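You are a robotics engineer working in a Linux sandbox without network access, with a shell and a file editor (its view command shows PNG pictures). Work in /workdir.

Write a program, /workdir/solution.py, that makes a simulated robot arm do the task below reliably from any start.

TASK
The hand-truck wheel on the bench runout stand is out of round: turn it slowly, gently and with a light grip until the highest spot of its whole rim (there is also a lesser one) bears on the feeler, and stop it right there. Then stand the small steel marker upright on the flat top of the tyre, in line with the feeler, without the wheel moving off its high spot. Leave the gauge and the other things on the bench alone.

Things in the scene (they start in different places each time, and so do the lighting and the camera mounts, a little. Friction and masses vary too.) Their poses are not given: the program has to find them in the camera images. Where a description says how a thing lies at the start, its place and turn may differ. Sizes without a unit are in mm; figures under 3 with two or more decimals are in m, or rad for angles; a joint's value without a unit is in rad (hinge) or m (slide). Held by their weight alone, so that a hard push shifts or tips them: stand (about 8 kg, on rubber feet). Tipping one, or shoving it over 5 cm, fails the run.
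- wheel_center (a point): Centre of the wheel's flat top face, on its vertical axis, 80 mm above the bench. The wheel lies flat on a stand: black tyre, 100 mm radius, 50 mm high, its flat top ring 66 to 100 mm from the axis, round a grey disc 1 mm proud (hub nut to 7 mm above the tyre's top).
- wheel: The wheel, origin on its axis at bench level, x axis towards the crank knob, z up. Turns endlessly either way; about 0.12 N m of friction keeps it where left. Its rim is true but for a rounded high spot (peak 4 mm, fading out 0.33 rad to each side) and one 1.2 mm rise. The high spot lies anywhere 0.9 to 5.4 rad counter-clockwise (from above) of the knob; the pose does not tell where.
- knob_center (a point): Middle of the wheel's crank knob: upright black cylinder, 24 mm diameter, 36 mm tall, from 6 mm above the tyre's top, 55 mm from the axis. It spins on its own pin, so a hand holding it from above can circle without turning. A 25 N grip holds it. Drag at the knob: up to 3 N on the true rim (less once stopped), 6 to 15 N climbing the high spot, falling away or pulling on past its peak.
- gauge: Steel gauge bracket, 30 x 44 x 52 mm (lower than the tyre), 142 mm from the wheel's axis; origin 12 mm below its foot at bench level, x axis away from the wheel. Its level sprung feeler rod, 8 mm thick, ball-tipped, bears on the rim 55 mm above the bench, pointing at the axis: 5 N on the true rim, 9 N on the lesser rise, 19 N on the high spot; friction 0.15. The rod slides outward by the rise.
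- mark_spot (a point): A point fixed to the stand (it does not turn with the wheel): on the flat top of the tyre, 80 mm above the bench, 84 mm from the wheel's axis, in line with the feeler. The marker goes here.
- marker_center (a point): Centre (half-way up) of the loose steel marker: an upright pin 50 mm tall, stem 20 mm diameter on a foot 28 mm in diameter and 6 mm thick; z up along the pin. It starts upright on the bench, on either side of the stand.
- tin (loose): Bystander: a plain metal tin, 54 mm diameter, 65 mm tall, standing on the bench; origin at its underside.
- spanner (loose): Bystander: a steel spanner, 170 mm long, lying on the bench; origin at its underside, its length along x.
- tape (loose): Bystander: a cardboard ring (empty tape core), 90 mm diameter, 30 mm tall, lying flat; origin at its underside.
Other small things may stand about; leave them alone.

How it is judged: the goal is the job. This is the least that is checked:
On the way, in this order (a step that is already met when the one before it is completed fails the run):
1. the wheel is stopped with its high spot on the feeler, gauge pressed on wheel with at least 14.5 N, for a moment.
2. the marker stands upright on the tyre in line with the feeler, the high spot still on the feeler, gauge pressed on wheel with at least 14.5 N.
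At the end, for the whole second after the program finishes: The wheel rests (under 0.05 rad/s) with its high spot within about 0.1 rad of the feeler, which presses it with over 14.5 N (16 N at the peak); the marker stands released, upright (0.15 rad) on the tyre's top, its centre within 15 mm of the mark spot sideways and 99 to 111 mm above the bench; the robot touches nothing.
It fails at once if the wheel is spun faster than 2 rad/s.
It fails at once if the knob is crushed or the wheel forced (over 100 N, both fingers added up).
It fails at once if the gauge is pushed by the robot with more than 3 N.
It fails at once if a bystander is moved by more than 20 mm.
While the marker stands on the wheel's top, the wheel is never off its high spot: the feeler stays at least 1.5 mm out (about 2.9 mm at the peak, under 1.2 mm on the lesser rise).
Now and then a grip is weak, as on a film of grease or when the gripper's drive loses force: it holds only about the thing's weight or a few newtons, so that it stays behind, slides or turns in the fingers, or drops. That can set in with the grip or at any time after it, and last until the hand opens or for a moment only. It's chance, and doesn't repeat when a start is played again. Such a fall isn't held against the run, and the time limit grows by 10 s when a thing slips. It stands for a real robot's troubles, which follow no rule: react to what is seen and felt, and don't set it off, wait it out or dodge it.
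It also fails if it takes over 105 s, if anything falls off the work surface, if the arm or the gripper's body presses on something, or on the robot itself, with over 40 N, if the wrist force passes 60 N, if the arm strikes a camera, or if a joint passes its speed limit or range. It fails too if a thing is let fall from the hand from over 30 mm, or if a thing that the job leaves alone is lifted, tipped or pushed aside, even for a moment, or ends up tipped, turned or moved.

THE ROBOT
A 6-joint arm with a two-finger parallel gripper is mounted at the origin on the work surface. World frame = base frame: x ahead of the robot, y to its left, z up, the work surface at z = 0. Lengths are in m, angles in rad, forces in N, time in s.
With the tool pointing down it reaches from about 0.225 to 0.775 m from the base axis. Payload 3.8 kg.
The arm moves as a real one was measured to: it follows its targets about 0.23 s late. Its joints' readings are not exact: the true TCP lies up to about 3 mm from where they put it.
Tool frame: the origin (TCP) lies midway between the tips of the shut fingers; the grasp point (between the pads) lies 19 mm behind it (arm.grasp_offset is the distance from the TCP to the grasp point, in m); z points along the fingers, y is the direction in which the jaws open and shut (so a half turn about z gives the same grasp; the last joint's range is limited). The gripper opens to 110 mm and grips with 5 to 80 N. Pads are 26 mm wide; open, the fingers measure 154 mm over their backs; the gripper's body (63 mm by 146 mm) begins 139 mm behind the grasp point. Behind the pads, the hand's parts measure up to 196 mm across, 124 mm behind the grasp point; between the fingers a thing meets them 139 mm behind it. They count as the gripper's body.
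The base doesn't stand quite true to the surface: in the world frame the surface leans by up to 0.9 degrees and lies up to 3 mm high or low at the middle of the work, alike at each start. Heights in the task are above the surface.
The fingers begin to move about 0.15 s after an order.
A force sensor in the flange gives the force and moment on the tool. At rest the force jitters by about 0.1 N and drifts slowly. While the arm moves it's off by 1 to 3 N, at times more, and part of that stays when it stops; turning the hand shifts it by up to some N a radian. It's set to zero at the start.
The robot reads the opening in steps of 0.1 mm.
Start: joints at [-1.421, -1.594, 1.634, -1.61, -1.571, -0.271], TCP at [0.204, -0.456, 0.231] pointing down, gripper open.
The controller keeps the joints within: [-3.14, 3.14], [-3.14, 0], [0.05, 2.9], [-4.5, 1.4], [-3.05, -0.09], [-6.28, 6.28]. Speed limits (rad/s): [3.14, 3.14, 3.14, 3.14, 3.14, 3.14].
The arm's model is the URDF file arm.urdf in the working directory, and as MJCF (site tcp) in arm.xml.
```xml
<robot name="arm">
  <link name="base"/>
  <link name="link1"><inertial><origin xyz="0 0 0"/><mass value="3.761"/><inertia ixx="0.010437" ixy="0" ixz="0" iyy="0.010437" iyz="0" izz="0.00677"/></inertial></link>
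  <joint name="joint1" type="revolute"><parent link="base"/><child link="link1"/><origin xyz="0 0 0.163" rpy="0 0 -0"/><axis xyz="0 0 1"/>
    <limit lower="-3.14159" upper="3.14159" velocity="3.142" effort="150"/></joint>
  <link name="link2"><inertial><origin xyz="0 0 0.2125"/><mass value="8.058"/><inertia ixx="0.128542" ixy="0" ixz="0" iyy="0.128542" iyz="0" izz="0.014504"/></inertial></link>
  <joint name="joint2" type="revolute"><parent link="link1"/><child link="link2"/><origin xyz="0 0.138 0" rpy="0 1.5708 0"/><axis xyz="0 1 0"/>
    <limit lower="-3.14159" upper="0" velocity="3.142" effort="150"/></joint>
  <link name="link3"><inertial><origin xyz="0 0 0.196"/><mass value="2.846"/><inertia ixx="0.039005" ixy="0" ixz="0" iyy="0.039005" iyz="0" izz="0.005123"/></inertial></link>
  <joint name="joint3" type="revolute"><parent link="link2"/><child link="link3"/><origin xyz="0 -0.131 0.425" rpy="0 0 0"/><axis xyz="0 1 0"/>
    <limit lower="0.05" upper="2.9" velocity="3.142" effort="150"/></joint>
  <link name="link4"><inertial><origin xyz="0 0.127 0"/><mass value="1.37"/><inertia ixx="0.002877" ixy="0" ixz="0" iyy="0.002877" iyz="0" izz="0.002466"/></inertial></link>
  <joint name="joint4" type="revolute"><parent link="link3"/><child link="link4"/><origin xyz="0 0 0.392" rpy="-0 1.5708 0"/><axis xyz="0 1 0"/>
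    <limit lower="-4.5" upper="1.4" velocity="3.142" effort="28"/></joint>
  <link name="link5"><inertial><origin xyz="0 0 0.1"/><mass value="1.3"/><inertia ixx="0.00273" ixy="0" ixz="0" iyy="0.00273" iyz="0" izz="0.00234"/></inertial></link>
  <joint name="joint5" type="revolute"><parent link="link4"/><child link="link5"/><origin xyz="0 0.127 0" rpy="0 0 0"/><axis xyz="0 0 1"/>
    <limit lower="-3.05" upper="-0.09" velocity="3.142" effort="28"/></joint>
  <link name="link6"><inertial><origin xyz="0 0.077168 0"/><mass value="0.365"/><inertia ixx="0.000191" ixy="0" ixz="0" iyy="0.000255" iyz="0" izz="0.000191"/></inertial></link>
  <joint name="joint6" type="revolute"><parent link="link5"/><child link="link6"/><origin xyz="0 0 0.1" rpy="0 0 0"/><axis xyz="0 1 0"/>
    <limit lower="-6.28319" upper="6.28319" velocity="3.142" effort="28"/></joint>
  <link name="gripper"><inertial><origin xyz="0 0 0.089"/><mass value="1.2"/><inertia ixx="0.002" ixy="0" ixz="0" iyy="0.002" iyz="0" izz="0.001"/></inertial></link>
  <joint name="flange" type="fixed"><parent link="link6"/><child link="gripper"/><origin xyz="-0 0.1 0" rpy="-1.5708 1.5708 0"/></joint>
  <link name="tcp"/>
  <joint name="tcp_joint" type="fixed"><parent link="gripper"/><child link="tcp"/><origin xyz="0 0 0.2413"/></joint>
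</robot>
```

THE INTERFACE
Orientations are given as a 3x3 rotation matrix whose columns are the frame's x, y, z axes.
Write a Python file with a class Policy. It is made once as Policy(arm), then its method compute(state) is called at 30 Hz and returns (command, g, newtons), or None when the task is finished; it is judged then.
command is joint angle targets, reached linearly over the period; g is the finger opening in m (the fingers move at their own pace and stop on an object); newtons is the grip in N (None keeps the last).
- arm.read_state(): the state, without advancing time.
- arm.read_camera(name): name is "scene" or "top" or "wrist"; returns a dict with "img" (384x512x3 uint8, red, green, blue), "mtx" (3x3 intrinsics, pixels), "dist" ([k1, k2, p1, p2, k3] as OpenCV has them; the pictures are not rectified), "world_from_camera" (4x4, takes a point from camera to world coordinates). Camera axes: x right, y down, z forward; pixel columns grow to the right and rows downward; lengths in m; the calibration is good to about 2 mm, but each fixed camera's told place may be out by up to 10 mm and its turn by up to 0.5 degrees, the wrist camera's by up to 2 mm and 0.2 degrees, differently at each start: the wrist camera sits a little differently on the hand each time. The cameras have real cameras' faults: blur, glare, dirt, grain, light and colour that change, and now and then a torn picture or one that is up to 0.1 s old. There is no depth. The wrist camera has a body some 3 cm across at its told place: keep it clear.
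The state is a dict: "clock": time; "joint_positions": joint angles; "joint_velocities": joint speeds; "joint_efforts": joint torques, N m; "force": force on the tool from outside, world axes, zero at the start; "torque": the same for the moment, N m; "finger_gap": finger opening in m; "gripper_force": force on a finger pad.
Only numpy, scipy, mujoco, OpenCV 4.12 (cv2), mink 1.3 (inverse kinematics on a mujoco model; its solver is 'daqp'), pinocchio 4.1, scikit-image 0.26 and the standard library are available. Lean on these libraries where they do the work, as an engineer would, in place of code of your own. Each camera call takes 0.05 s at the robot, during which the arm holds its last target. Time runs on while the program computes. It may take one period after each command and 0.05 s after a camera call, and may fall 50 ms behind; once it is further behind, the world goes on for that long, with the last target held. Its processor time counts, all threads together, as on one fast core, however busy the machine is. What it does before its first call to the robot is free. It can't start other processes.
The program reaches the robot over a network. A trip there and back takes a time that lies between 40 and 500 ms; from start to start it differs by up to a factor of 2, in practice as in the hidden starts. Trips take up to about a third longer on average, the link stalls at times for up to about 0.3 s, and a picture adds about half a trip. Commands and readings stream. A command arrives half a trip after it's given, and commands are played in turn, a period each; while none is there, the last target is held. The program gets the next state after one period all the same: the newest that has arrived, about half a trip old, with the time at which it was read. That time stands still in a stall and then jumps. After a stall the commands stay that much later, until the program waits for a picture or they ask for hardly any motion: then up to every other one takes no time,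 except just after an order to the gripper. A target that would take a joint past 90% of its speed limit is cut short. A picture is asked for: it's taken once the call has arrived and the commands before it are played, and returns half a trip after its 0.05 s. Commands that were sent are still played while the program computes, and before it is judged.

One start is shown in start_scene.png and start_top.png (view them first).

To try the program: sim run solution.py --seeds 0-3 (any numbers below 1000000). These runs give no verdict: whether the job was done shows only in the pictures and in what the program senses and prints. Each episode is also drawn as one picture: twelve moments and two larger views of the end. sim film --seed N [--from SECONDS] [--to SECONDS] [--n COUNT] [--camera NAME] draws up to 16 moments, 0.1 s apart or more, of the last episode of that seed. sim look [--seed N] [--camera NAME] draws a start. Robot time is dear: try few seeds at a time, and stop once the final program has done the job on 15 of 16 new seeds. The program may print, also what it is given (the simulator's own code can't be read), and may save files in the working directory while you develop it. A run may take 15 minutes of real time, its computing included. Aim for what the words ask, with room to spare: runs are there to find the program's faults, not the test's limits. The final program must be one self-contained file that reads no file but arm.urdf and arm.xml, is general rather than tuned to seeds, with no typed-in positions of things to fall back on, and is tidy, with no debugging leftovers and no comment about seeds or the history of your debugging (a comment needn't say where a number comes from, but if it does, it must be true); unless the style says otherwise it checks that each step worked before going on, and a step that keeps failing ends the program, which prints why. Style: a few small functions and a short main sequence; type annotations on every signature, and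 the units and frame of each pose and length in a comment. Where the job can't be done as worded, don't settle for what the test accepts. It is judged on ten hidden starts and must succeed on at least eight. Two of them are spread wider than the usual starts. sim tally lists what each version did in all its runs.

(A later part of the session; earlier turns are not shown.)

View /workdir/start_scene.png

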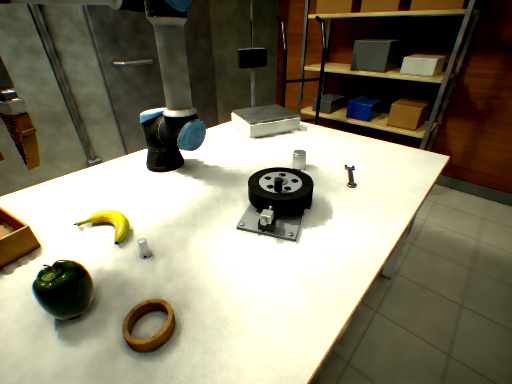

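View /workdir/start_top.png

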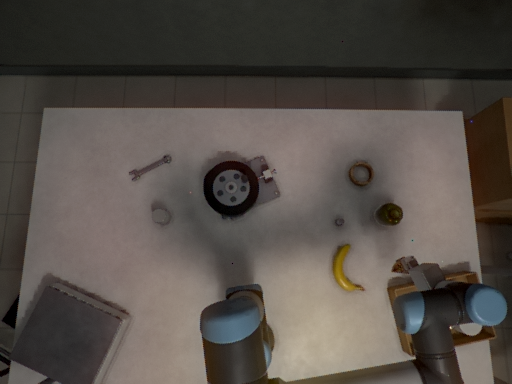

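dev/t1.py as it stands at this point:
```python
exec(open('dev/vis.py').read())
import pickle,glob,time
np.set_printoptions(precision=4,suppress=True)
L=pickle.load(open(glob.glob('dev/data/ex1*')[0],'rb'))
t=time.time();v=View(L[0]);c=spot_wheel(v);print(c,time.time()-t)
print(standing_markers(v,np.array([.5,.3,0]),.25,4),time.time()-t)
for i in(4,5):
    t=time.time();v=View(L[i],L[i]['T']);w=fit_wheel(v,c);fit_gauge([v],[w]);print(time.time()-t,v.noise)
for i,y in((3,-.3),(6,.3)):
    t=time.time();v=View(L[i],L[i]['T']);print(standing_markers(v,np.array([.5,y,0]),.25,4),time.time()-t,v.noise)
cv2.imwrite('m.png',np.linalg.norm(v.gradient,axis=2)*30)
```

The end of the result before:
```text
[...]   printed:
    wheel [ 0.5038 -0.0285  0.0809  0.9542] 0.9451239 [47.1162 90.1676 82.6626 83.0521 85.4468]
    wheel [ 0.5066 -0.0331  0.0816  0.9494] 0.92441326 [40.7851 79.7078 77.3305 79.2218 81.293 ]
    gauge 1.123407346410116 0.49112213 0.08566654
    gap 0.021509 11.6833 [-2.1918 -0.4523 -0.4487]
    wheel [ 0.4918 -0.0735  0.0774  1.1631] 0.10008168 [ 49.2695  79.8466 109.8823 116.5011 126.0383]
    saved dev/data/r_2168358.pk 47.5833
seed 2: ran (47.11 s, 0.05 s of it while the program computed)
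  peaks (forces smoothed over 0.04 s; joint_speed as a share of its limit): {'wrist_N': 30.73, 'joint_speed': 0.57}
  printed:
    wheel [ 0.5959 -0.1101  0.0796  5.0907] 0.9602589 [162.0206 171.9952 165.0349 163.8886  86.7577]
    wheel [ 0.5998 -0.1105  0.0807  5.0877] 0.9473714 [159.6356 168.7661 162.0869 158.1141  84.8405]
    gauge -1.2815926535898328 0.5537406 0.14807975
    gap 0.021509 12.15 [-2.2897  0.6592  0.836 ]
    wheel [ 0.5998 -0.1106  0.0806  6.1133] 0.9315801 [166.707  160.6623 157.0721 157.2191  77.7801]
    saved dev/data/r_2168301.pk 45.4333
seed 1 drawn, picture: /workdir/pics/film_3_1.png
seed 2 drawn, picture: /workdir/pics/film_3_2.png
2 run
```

```bash
cd /workdir; cat > dev/pl.py <<'E'
import sys,pickle,numpy as np,cv2,mujoco
try:
    import matplotlib; matplotlib.use('Agg'); import matplotlib.pyplot as plt
except ImportError: plt=None
m=mujoco.MjModel.from_xml_path('arm.xml');d=mujoco.MjData(m)
def fk(q):
    d.qpos[:]=q;mujoco.mj_kinematics(m,d);return d.site_xpos[0].copy(),d.site_xmat[0].reshape(3,3).copy()
def load(f):
    S,L=pickle.load(open(f,'rb'))
    t=np.array([l[0]['clock'] for l in L]);F=np.array([l[0]['force'] for l in L]);g=np.array([l[0]['finger_gap'] for l in L]);gf=np.array([l[0]['gripper_force'] for l in L])
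    K=[fk(l[0]['joint_positions']) for l in L];p=np.array([k[0] for k in K]);R=np.array([k[1] for k in K])
    return dict(S=S,L=L,t=t,F=F,g=g,gf=gf,p=p,R=R,Ft=np.einsum('nij,ni->nj',R,F),yaw=np.unwrap(np.arctan2(R[:,1,0],R[:,0,0])),cmd=np.array([l[1] for l in L]),op=np.array([l[2] for l in L]))
def plot(x,ys,W=850,H=330,yl=None,title=''):
    I=np.full((H,W,3),255,np.uint8);x0,x1=x.min(),x.max();y0,y1=yl or (min(y.min() for y in ys),max(y.max() for y in ys))
    X=lambda v:(35+(v-x0)/(x1-x0)*(W-40));Y=lambda v:(H-20-(v-y0)/(y1-y0+1e-9)*(H-30))
    def ticks(a,b):
        s=10**np.floor(np.log10((b-a)/6+1e-12));s*=min([k for k in(1,2,5,10) if (b-a)/(s*k)<15]);return np.arange(np.ceil(a/s)*s,b,s)
    for v in ticks(x0,x1): cv2.line(I,(int(X(v)),0),(int(X(v)),H),(225,)*3);cv2.putText(I,f'{v:.3g}',(int(X(v))-8,H-5),0,.4,(0,0,0))
    for v in ticks(y0,y1): cv2.line(I,(0,int(Y(v))),(W,int(Y(v))),(225,)*3);cv2.putText(I,f'{round(v,6):.3g}',(0,int(Y(v))),0,.4,(0,0,0))
    for y,c in zip(ys,[(0,0,220),(0,150,0),(220,0,0),(0,0,0),(200,0,200)]): cv2.polylines(I,[np.int32(np.c_[X(x),Y(y)])],False,c,1,cv2.LINE_AA)
    cv2.putText(I,title,(50,15),0,.5,(0,0,0));return I
if __name__=='__main__':
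    cols=[]
    for f in sys.argv[1:]:
        D=load(f);k=(D['g']<.026)&(D['p'][:,2]<.1)&(D['p'][:,2]>.06)&(D['g']>.0195)
        cols.append(np.vstack([plot(D['t'],list(D['Ft'].T),title=f+' Fx r,Fy g,Fz b'),plot(D['yaw'][k],list(D['Ft'][k].T)),plot(D['t'],[np.minimum(D['g']*1e3,30),D['gf'],D['p'][:,2]*100])]))
    cv2.imwrite('m.png',np.hstack(cols))
E
cat > dev/sh.py <<'E'
import sys,pickle,numpy as np,cv2
I=[c['img'][...,::-1] for f in sys.argv[1:] for c in pickle.load(open(f,'rb'))[0]]
I+=[I[0]*0]*(-len(I)%4)
cv2.imwrite('m2.png',np.vstack([np.hstack(I[i:i+4]) for i in range(0,len(I),4)]))
E
python dev/pl.py dev/data/r_2168358.pk dev/data/r_2168301.pk;python dev/sh.py dev/data/r_2168358.pk dev/data/r_2168301.pk
```

View /workdir/m.png

View /workdir/m2.png

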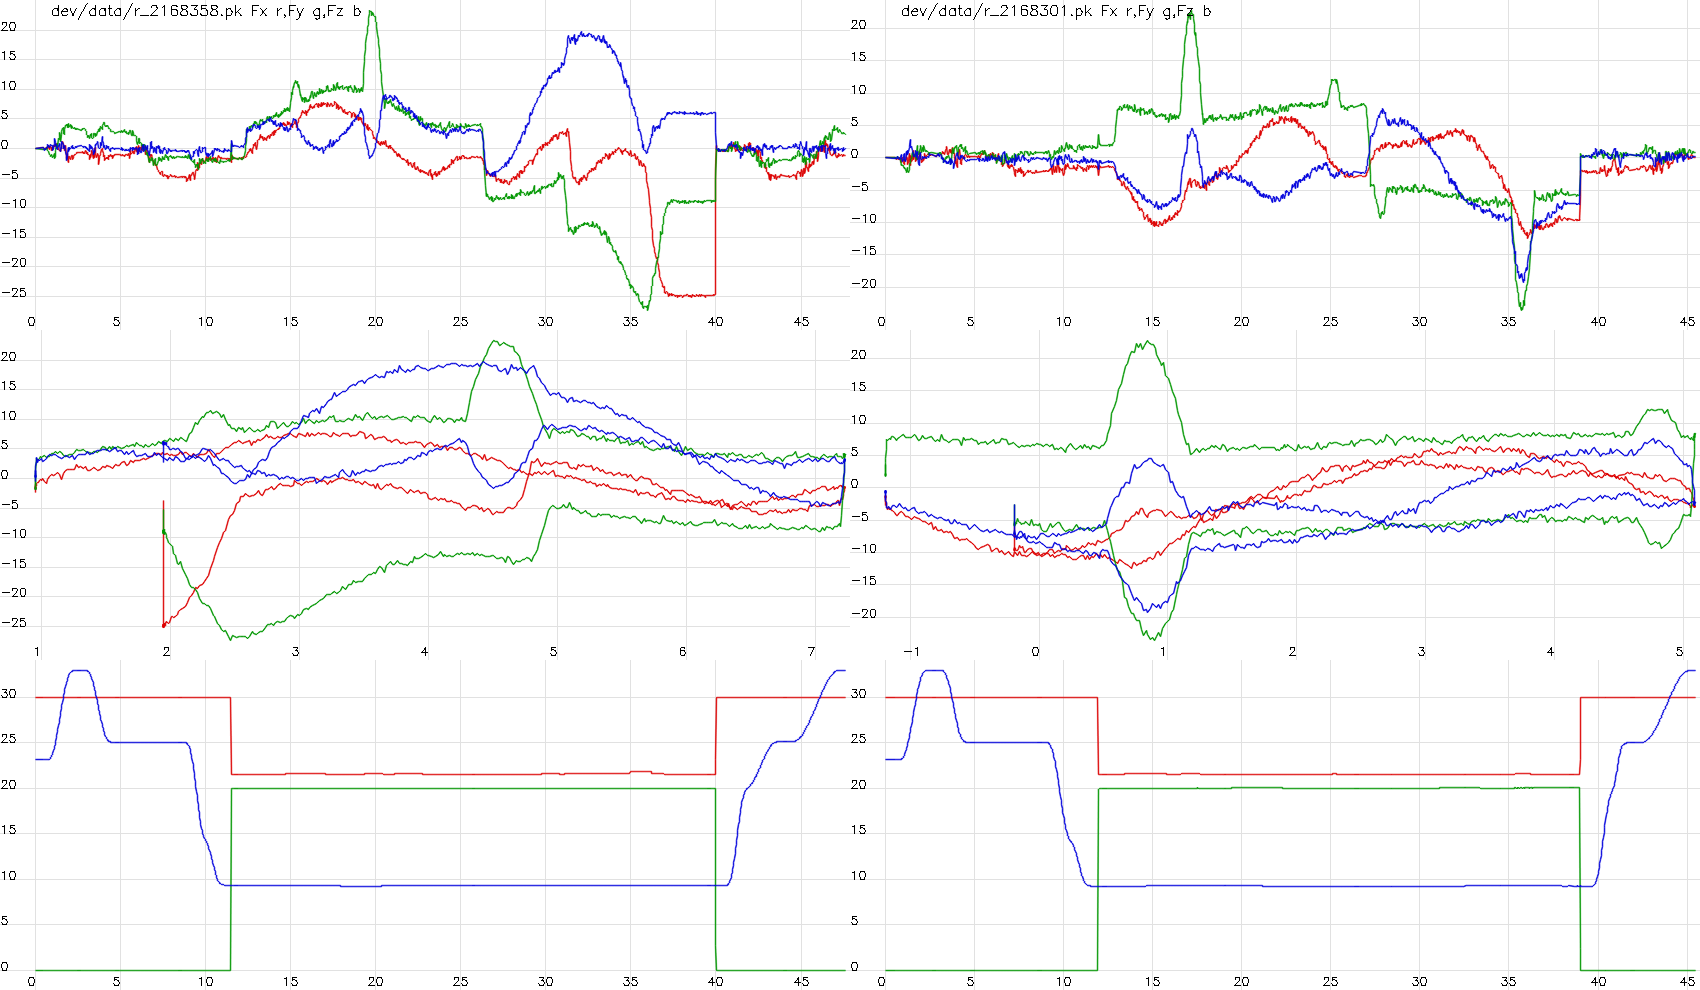

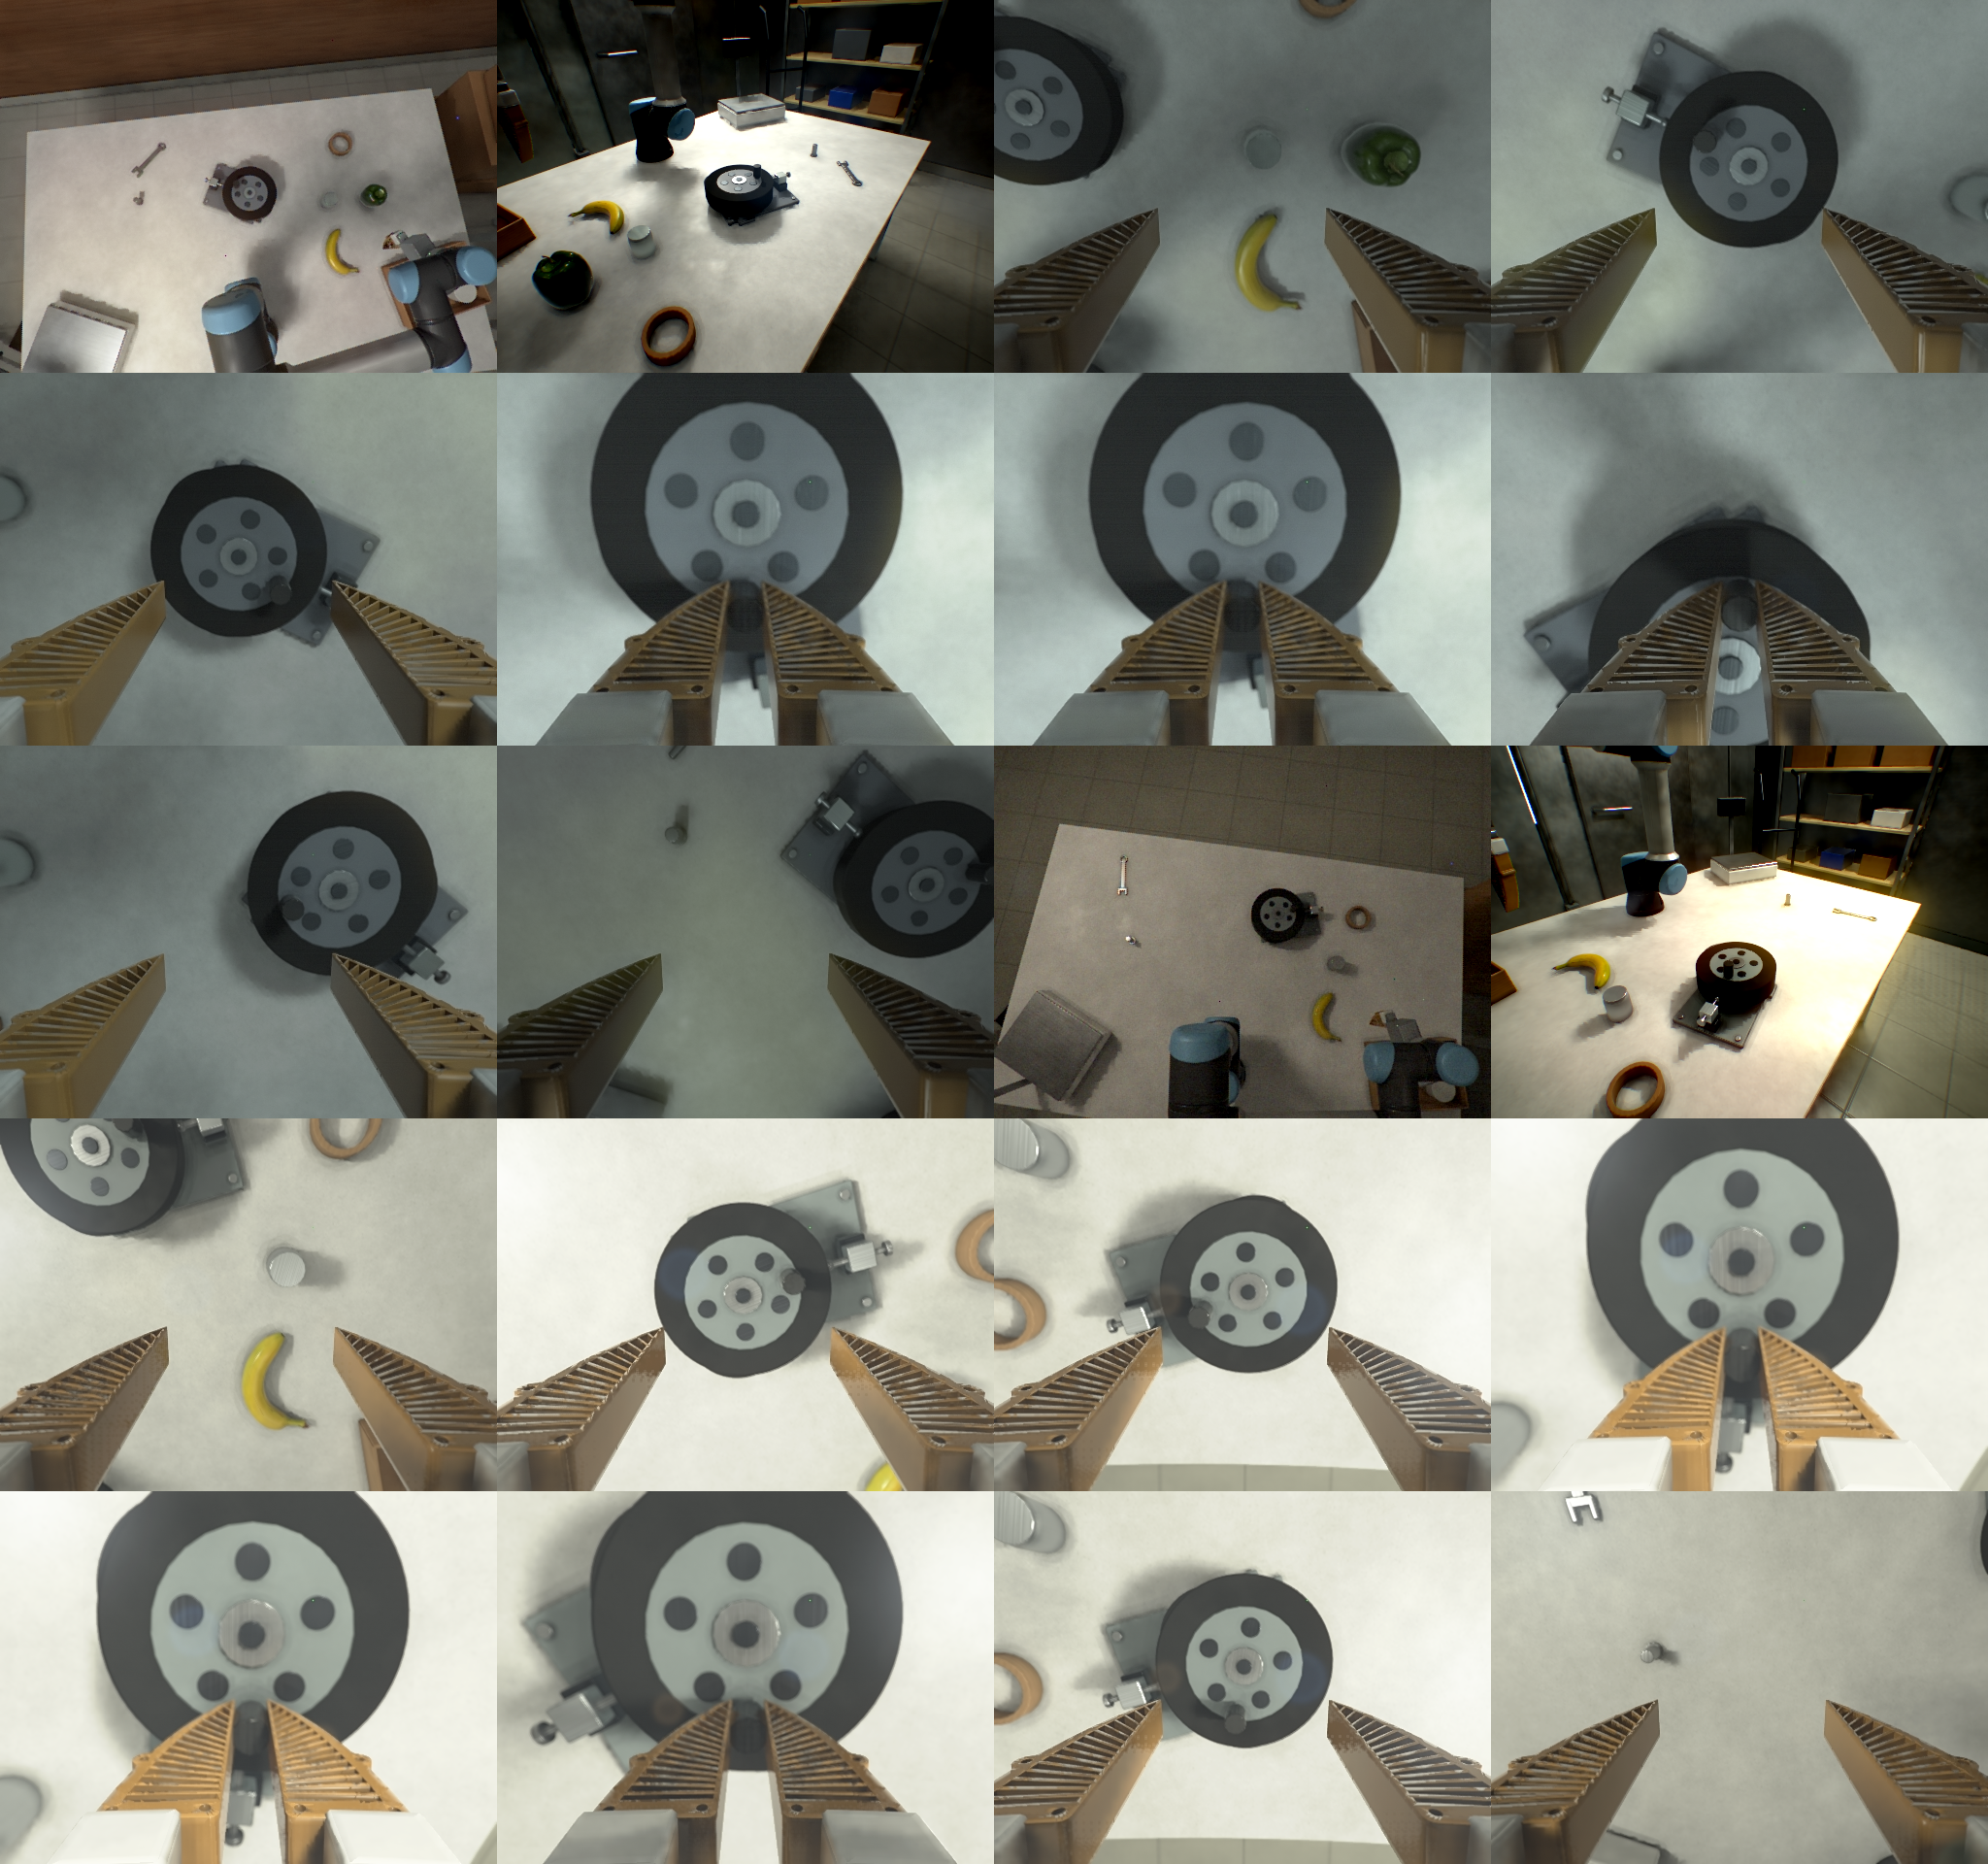

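```bash
cd /workdir; cat > dev/p2.py <<'E'
from pl import *
cols=[]
for f in sys.argv[1:]:
    D=load(f);k=(D['g']<.026)&(D['p'][:,2]<.1)
    M=np.array([l[0]['torque'] for l in D['L']]);Mt=np.einsum('nij,ni->nj',D['R'],M)
    Mk=Mt-np.cross([0,0,.2413-.015],D['Ft'])
    cols.append(np.vstack([plot(D['t'],list(Mt.T),title='M'),plot(D['t'],list(Mk.T),title='M at grasp if about flange'),plot(D['t'][k],[(D['p'][k,2]-D['cmd'][k,2])*1e3,(D['g'][k]-.0215)*1e3])]))
cv2.imwrite('m.png',np.hstack(cols))
E
python dev/p2.py dev/data/r_2168358.pk dev/data/r_2168301.pk; sim film --seed 1 --from 29 --to 41 --n 12
```

View /workdir/m.png

```text
picture: /workdir/pics/part_0_1.png
```

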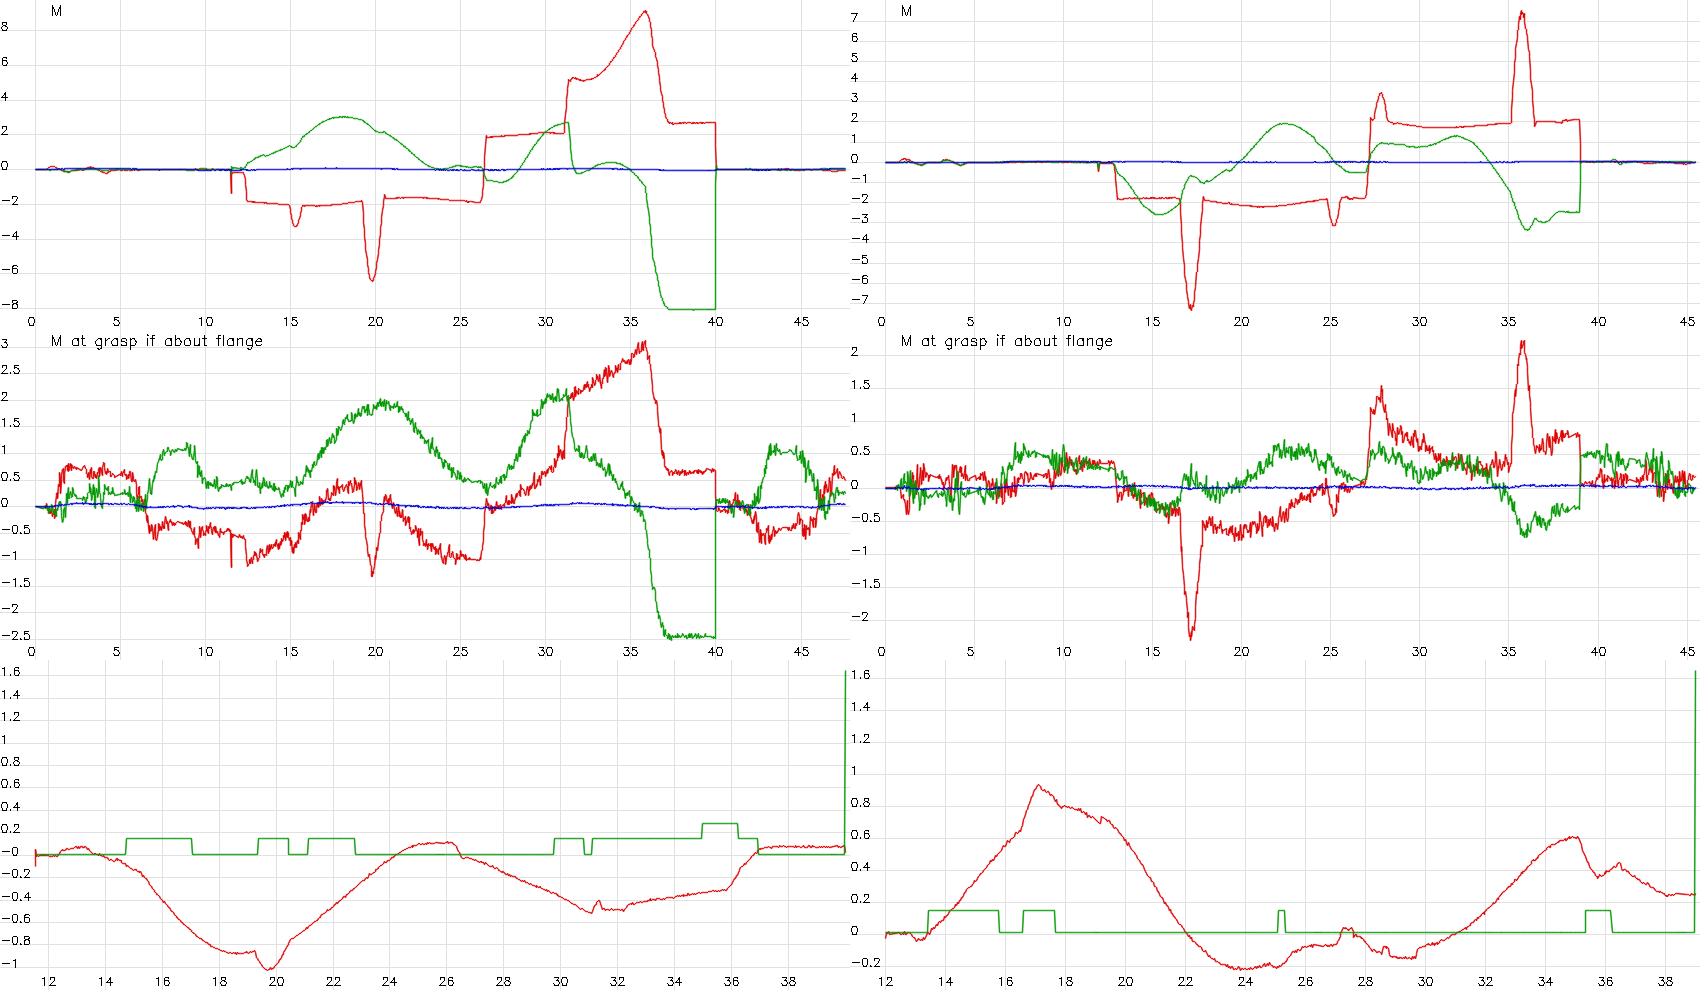

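View /workdir/pics/part_0_1.png

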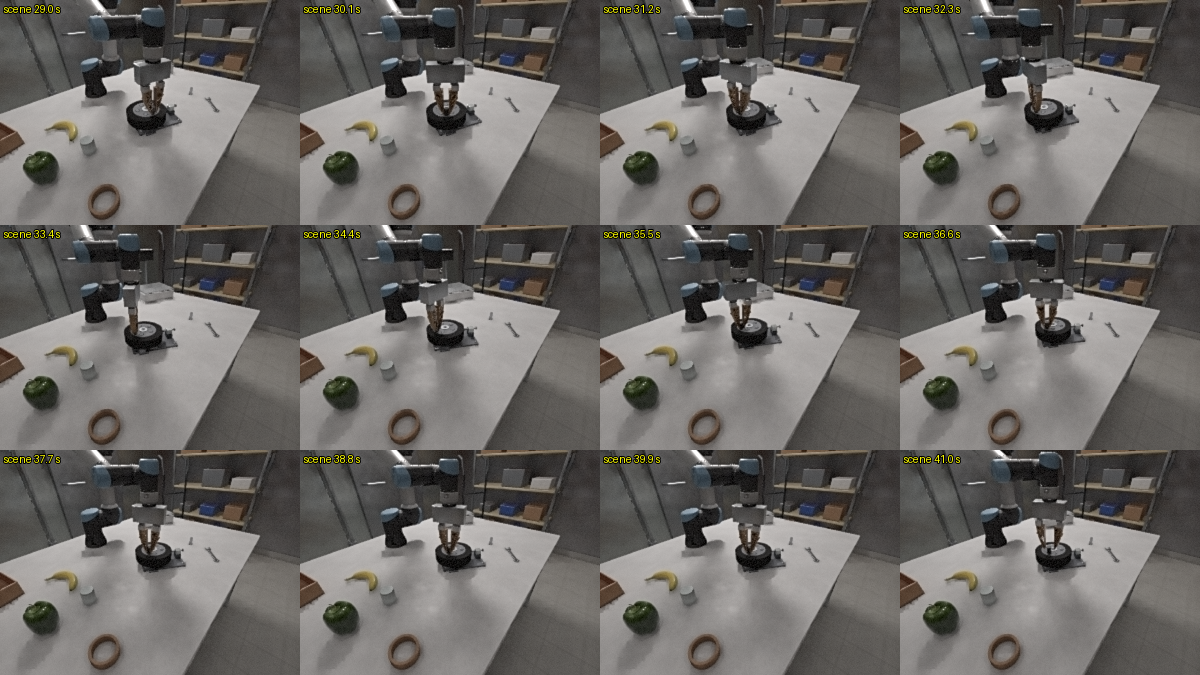

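```bash
cd /workdir; cat > dev/ex3m.py <<'E'
def main(r):
    c=spot_wheel(View(r.arm.read_camera('top')))
    V=[];W=[]
    for yaw in(np.pi,0):
        v=yield from r.look(c,yaw,.17,0.0);V.append(v);W.append(fit_wheel(v,c))
    g=fit_gauge(V,W);w=np.mean(W,0);w[3]=wrap(W[0][3]+wrap(W[1][3]-W[0][3])/2);c=w[:3];a0=w[3]
    P=lambda a,y,z=.012:np.r_[c+CRANK_RADIUS*heading(a)+z*UP,y,0]
    r.opening=.05
    yield from r.move(P(a0,a0,.06)); yield from r.move(P(a0,a0),.08); yield from r.settle()
    yield from r.fingers(0,15)
    def seg(A,B,sp,y=None,z=.012):
        n=int(abs(B-A)/sp*30);print('seg',A,B,sp,y,r.newtons,r.state['clock'])
        for a in np.convolve(np.r_[[A]*10,np.linspace(A,B,n),[B]*10],np.ones(10)/10,'valid'):
            yield from r.step(P(a,a if y is None else y,z))
        yield from r.wait(1)
    yield from seg(a0,a0+.2,.06)
    yield from seg(a0+.2,a0+.6,.2)
    yield from seg(a0+.6,a0+1.1,.3,a0+.6)
    yield from r.move(P(a0+1.1,a0+1.1))
    r.newtons=6
    yield from seg(a0+1.1,a0+1.55,.3)
    r.newtons=15
    yield from seg(a0+1.55,a0+2.55,.12)
    yield from r.move(P(a0+2.55,a0+2.55,.013),.002);yield from r.wait(1)
    yield from r.move(P(a0+2.55,a0+2.55,.012),.002);yield from r.wait(1)
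    r.opening=.026; yield from r.wait(1)
    yield from seg(a0+2.55,a0+1.55,.25)
    yield from r.fingers(.05,20)
    yield from r.move_to_height(.2)
    v=yield from r.look(c,0,.17,0.0);fit_gauge([v],[fit_wheel(v,c)])
E
cat dev/vis.py dev/rob.py dev/ex3m.py dev/pol.py dev/log.py > dev/ex3.py; sim run dev/ex3.py --seeds 2
cat > dev/p3.py <<'E'
from pl import *
D=load(sys.argv[1]);k=D['t']>9
M=np.array([l[0]['torque'] for l in D['L']]);Mt=np.einsum('nij,ni->nj',D['R'],M)
t=D['t'][k];o=dict(W=1700,H=280)
cv2.imwrite('m.png',np.vstack([plot(t,[Mt[k,1]/.326,-Mt[k,0]/.326,D['Ft'][k,2],Mt[k,2]*10],title='Fx Fy Fz(down) Mz*10',**o),plot(t,[D['yaw'][k],D['cmd'][k,3]],**o),plot(t,[np.clip((D['p'][k,2]-D['cmd'][k,2])*1e3,-2,2),np.clip((D['cmd'][k,2]-.0925)*1e3,-3,3)],**o),plot(t,[np.minimum(D['g'][k]*1e3,30),D['gf'][k]],**o)]))
E
python dev/p3.py $(ls -t dev/data/r_*|head -1)
```

View /workdir/m.png

```text
seed 2: ran (49.29 s)
  peaks (forces smoothed over 0.04 s; joint_speed as a share of its limit): {'wrist_N': 24.99, 'joint_speed': 0.57}
  printed:
    wheel [ 0.596  -0.1102  0.0801  5.0901] 0.9561775 [162.0402 171.8914 164.9198 163.8655  86.3594]
    wheel [ 0.5998 -0.1105  0.0806  5.087 ] 0.94676936 [159.7449 168.7172 162.1011 158.1009  84.6491]
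    gauge -1.2765926535898329 0.5476079 0.14602229
    seg -1.1946273551233073 -0.9946273551233074 0.06 None 15 10.25
    seg -0.9946273551233074 -0.5946273551233073 0.2 None 15 14.9083
    seg -0.5946273551233073 -0.09462735512330722 0.3 -0.5946273551233073 15 18.2833
    seg -0.09462735512330722 0.35537264487669273 0.3 None 6 22.0167
    seg 0.35537264487669273 1.3553726448766925 0.12 None 15 24.8833
    seg 1.3553726448766925 0.35537264487669273 0.25 None 15 39.15
    wheel [ 0.5999 -0.1106  0.0804  0.4045] 0.9298489 [ 75.2444 166.6955 157.8263 156.4976 157.4711]
    gauge -1.2965926535898324 0.4324182 0.13568275
    saved dev/data/r_2171140.pk 47.6167
seed 2 drawn, picture: /workdir/pics/film_4_2.png
1 run
```

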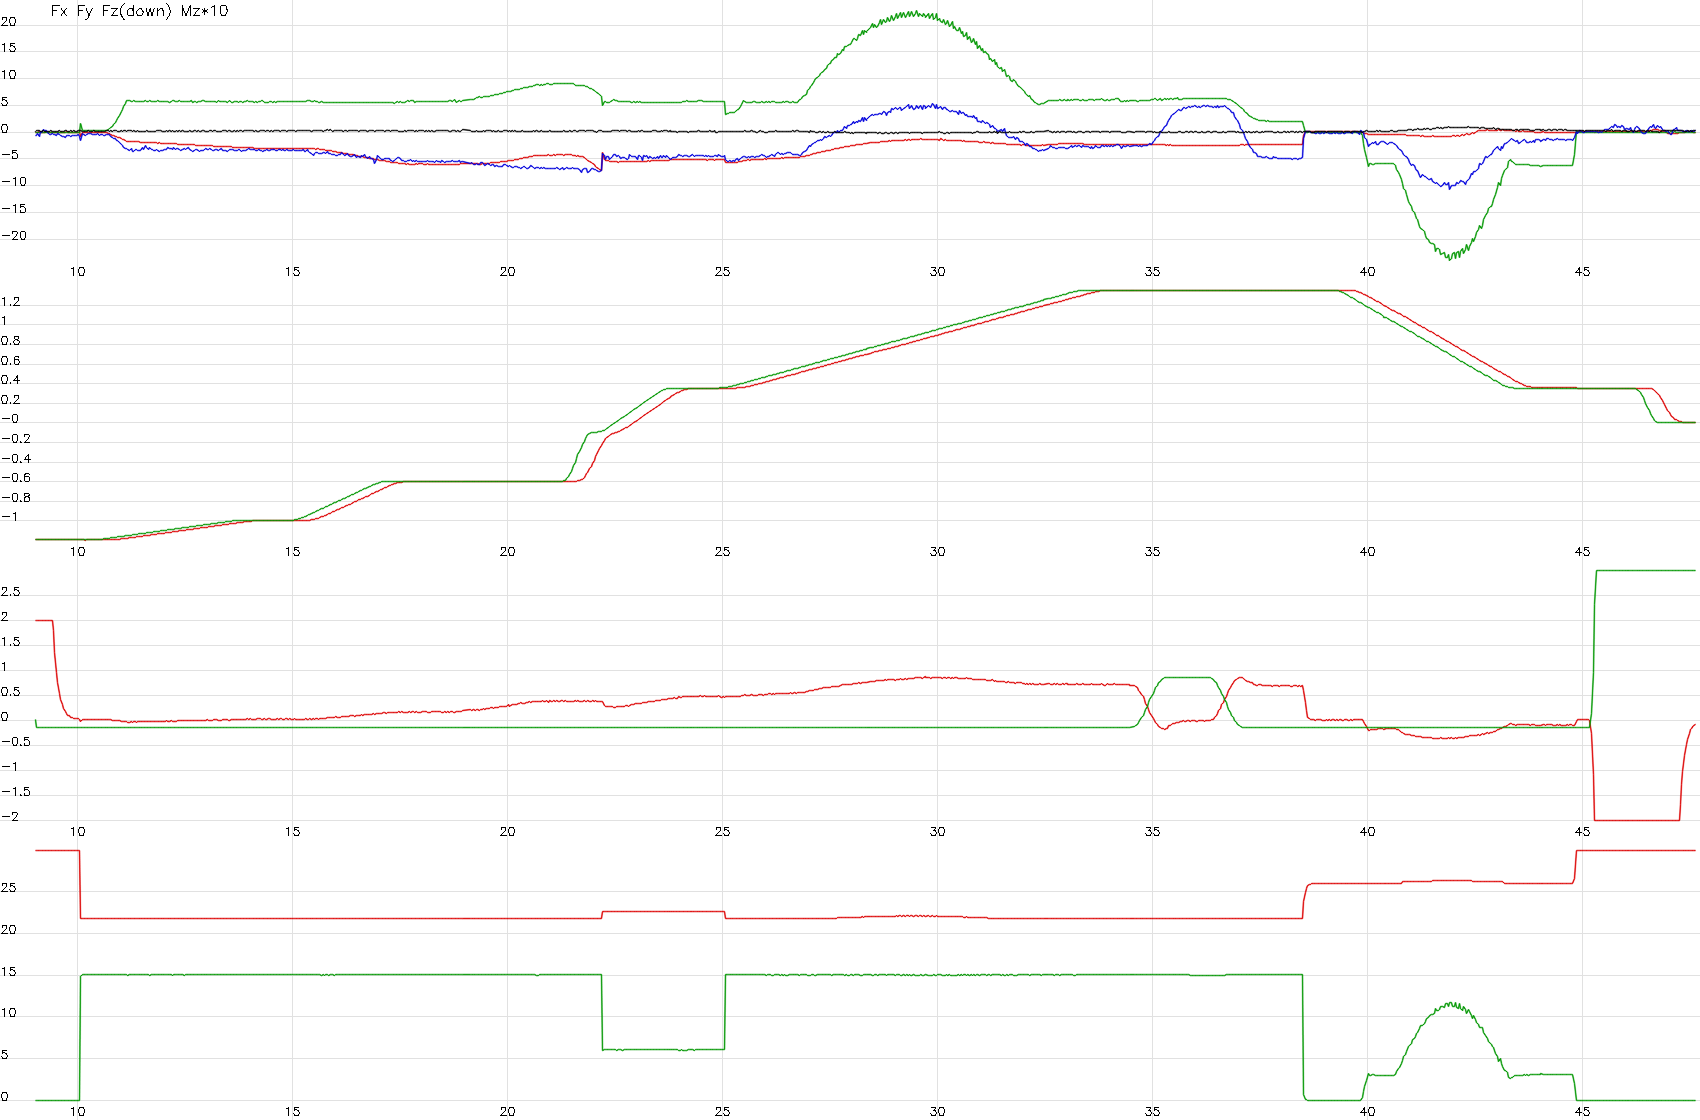

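```bash
cd /workdir; cat > dev/t2.py <<'E'
exec(open('dev/vis.py').read())
import pickle,glob,time,sys
np.set_printoptions(precision=4,suppress=True)
rows=[]
L=pickle.load(open(glob.glob('dev/data/ex1*')[0],'rb'))
sets=[(L[0],L[4:6])]
for f in('2168358','2168301'):
    S=pickle.load(open(f'dev/data/r_{f}.pk','rb'))[0];sets.append((S[0],S[3:6]))
for top,S in sets:
    c=spot_wheel(View(top))
    for s in S:
        v=View(s,s['T']);w=fit_wheel(v,c)
        if w is None: continue
        th=np.arange(0,2*np.pi,.004);r=np.arange(.110,.094,-.0001)
        P=w[:3]+r[:,None,None]*heading(th+w[3])[None]
        I=cv2.remap(v.grey,v.project(P),None,cv2.INTER_CUBIC);I=np.uint8(np.clip(np.sqrt(np.maximum(I,0)/I.max())*255,0,255));I=cv2.cvtColor(I,cv2.COLOR_GRAY2BGR)
        I[100,::4]=(0,0,255);I[60,::8]=(0,255,0)
        for k in range(7): I[:12,k*250]=(255,0,0)
        rows.append(I)
cv2.imwrite('m.png',np.vstack(rows))
E
python dev/t2.py
```

View /workdir/m.png

```text
wheel [0.6003 0.0063 0.0832 5.8062] 0.9634046 [223.1648 229.8212 226.2129 225.3998 104.469 ]
wheel [0.5997 0.006  0.0834 5.8135] 0.9122044 [229.0817 233.7086 230.7192 230.7094 105.0034]
wheel [ 0.5038 -0.0285  0.0809  0.9542] 0.9451239 [47.1162 90.1676 82.6626 83.0521 85.4468]
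wheel [ 0.5066 -0.0331  0.0816  0.9494] 0.92441326 [40.7851 79.7078 77.3305 79.2218 81.293 ]
wheel [ 0.5068 -0.0309  0.0812  0.9385] 0.77829844 [ 45.268  119.6552 104.9336 105.8604 114.9135]
wheel [ 0.5959 -0.1101  0.0796  5.0907] 0.9602589 [162.0206 171.9952 165.0349 163.8886  86.7577]
wheel [ 0.5998 -0.1105  0.0807  5.0877] 0.9473714 [159.6356 168.7661 162.0869 158.1141  84.8405]
wheel [ 0.5981 -0.1121  0.0807  5.0981] 0.82792205 [163.3207 171.5819 166.8261 166.9516  89.89  ]
```

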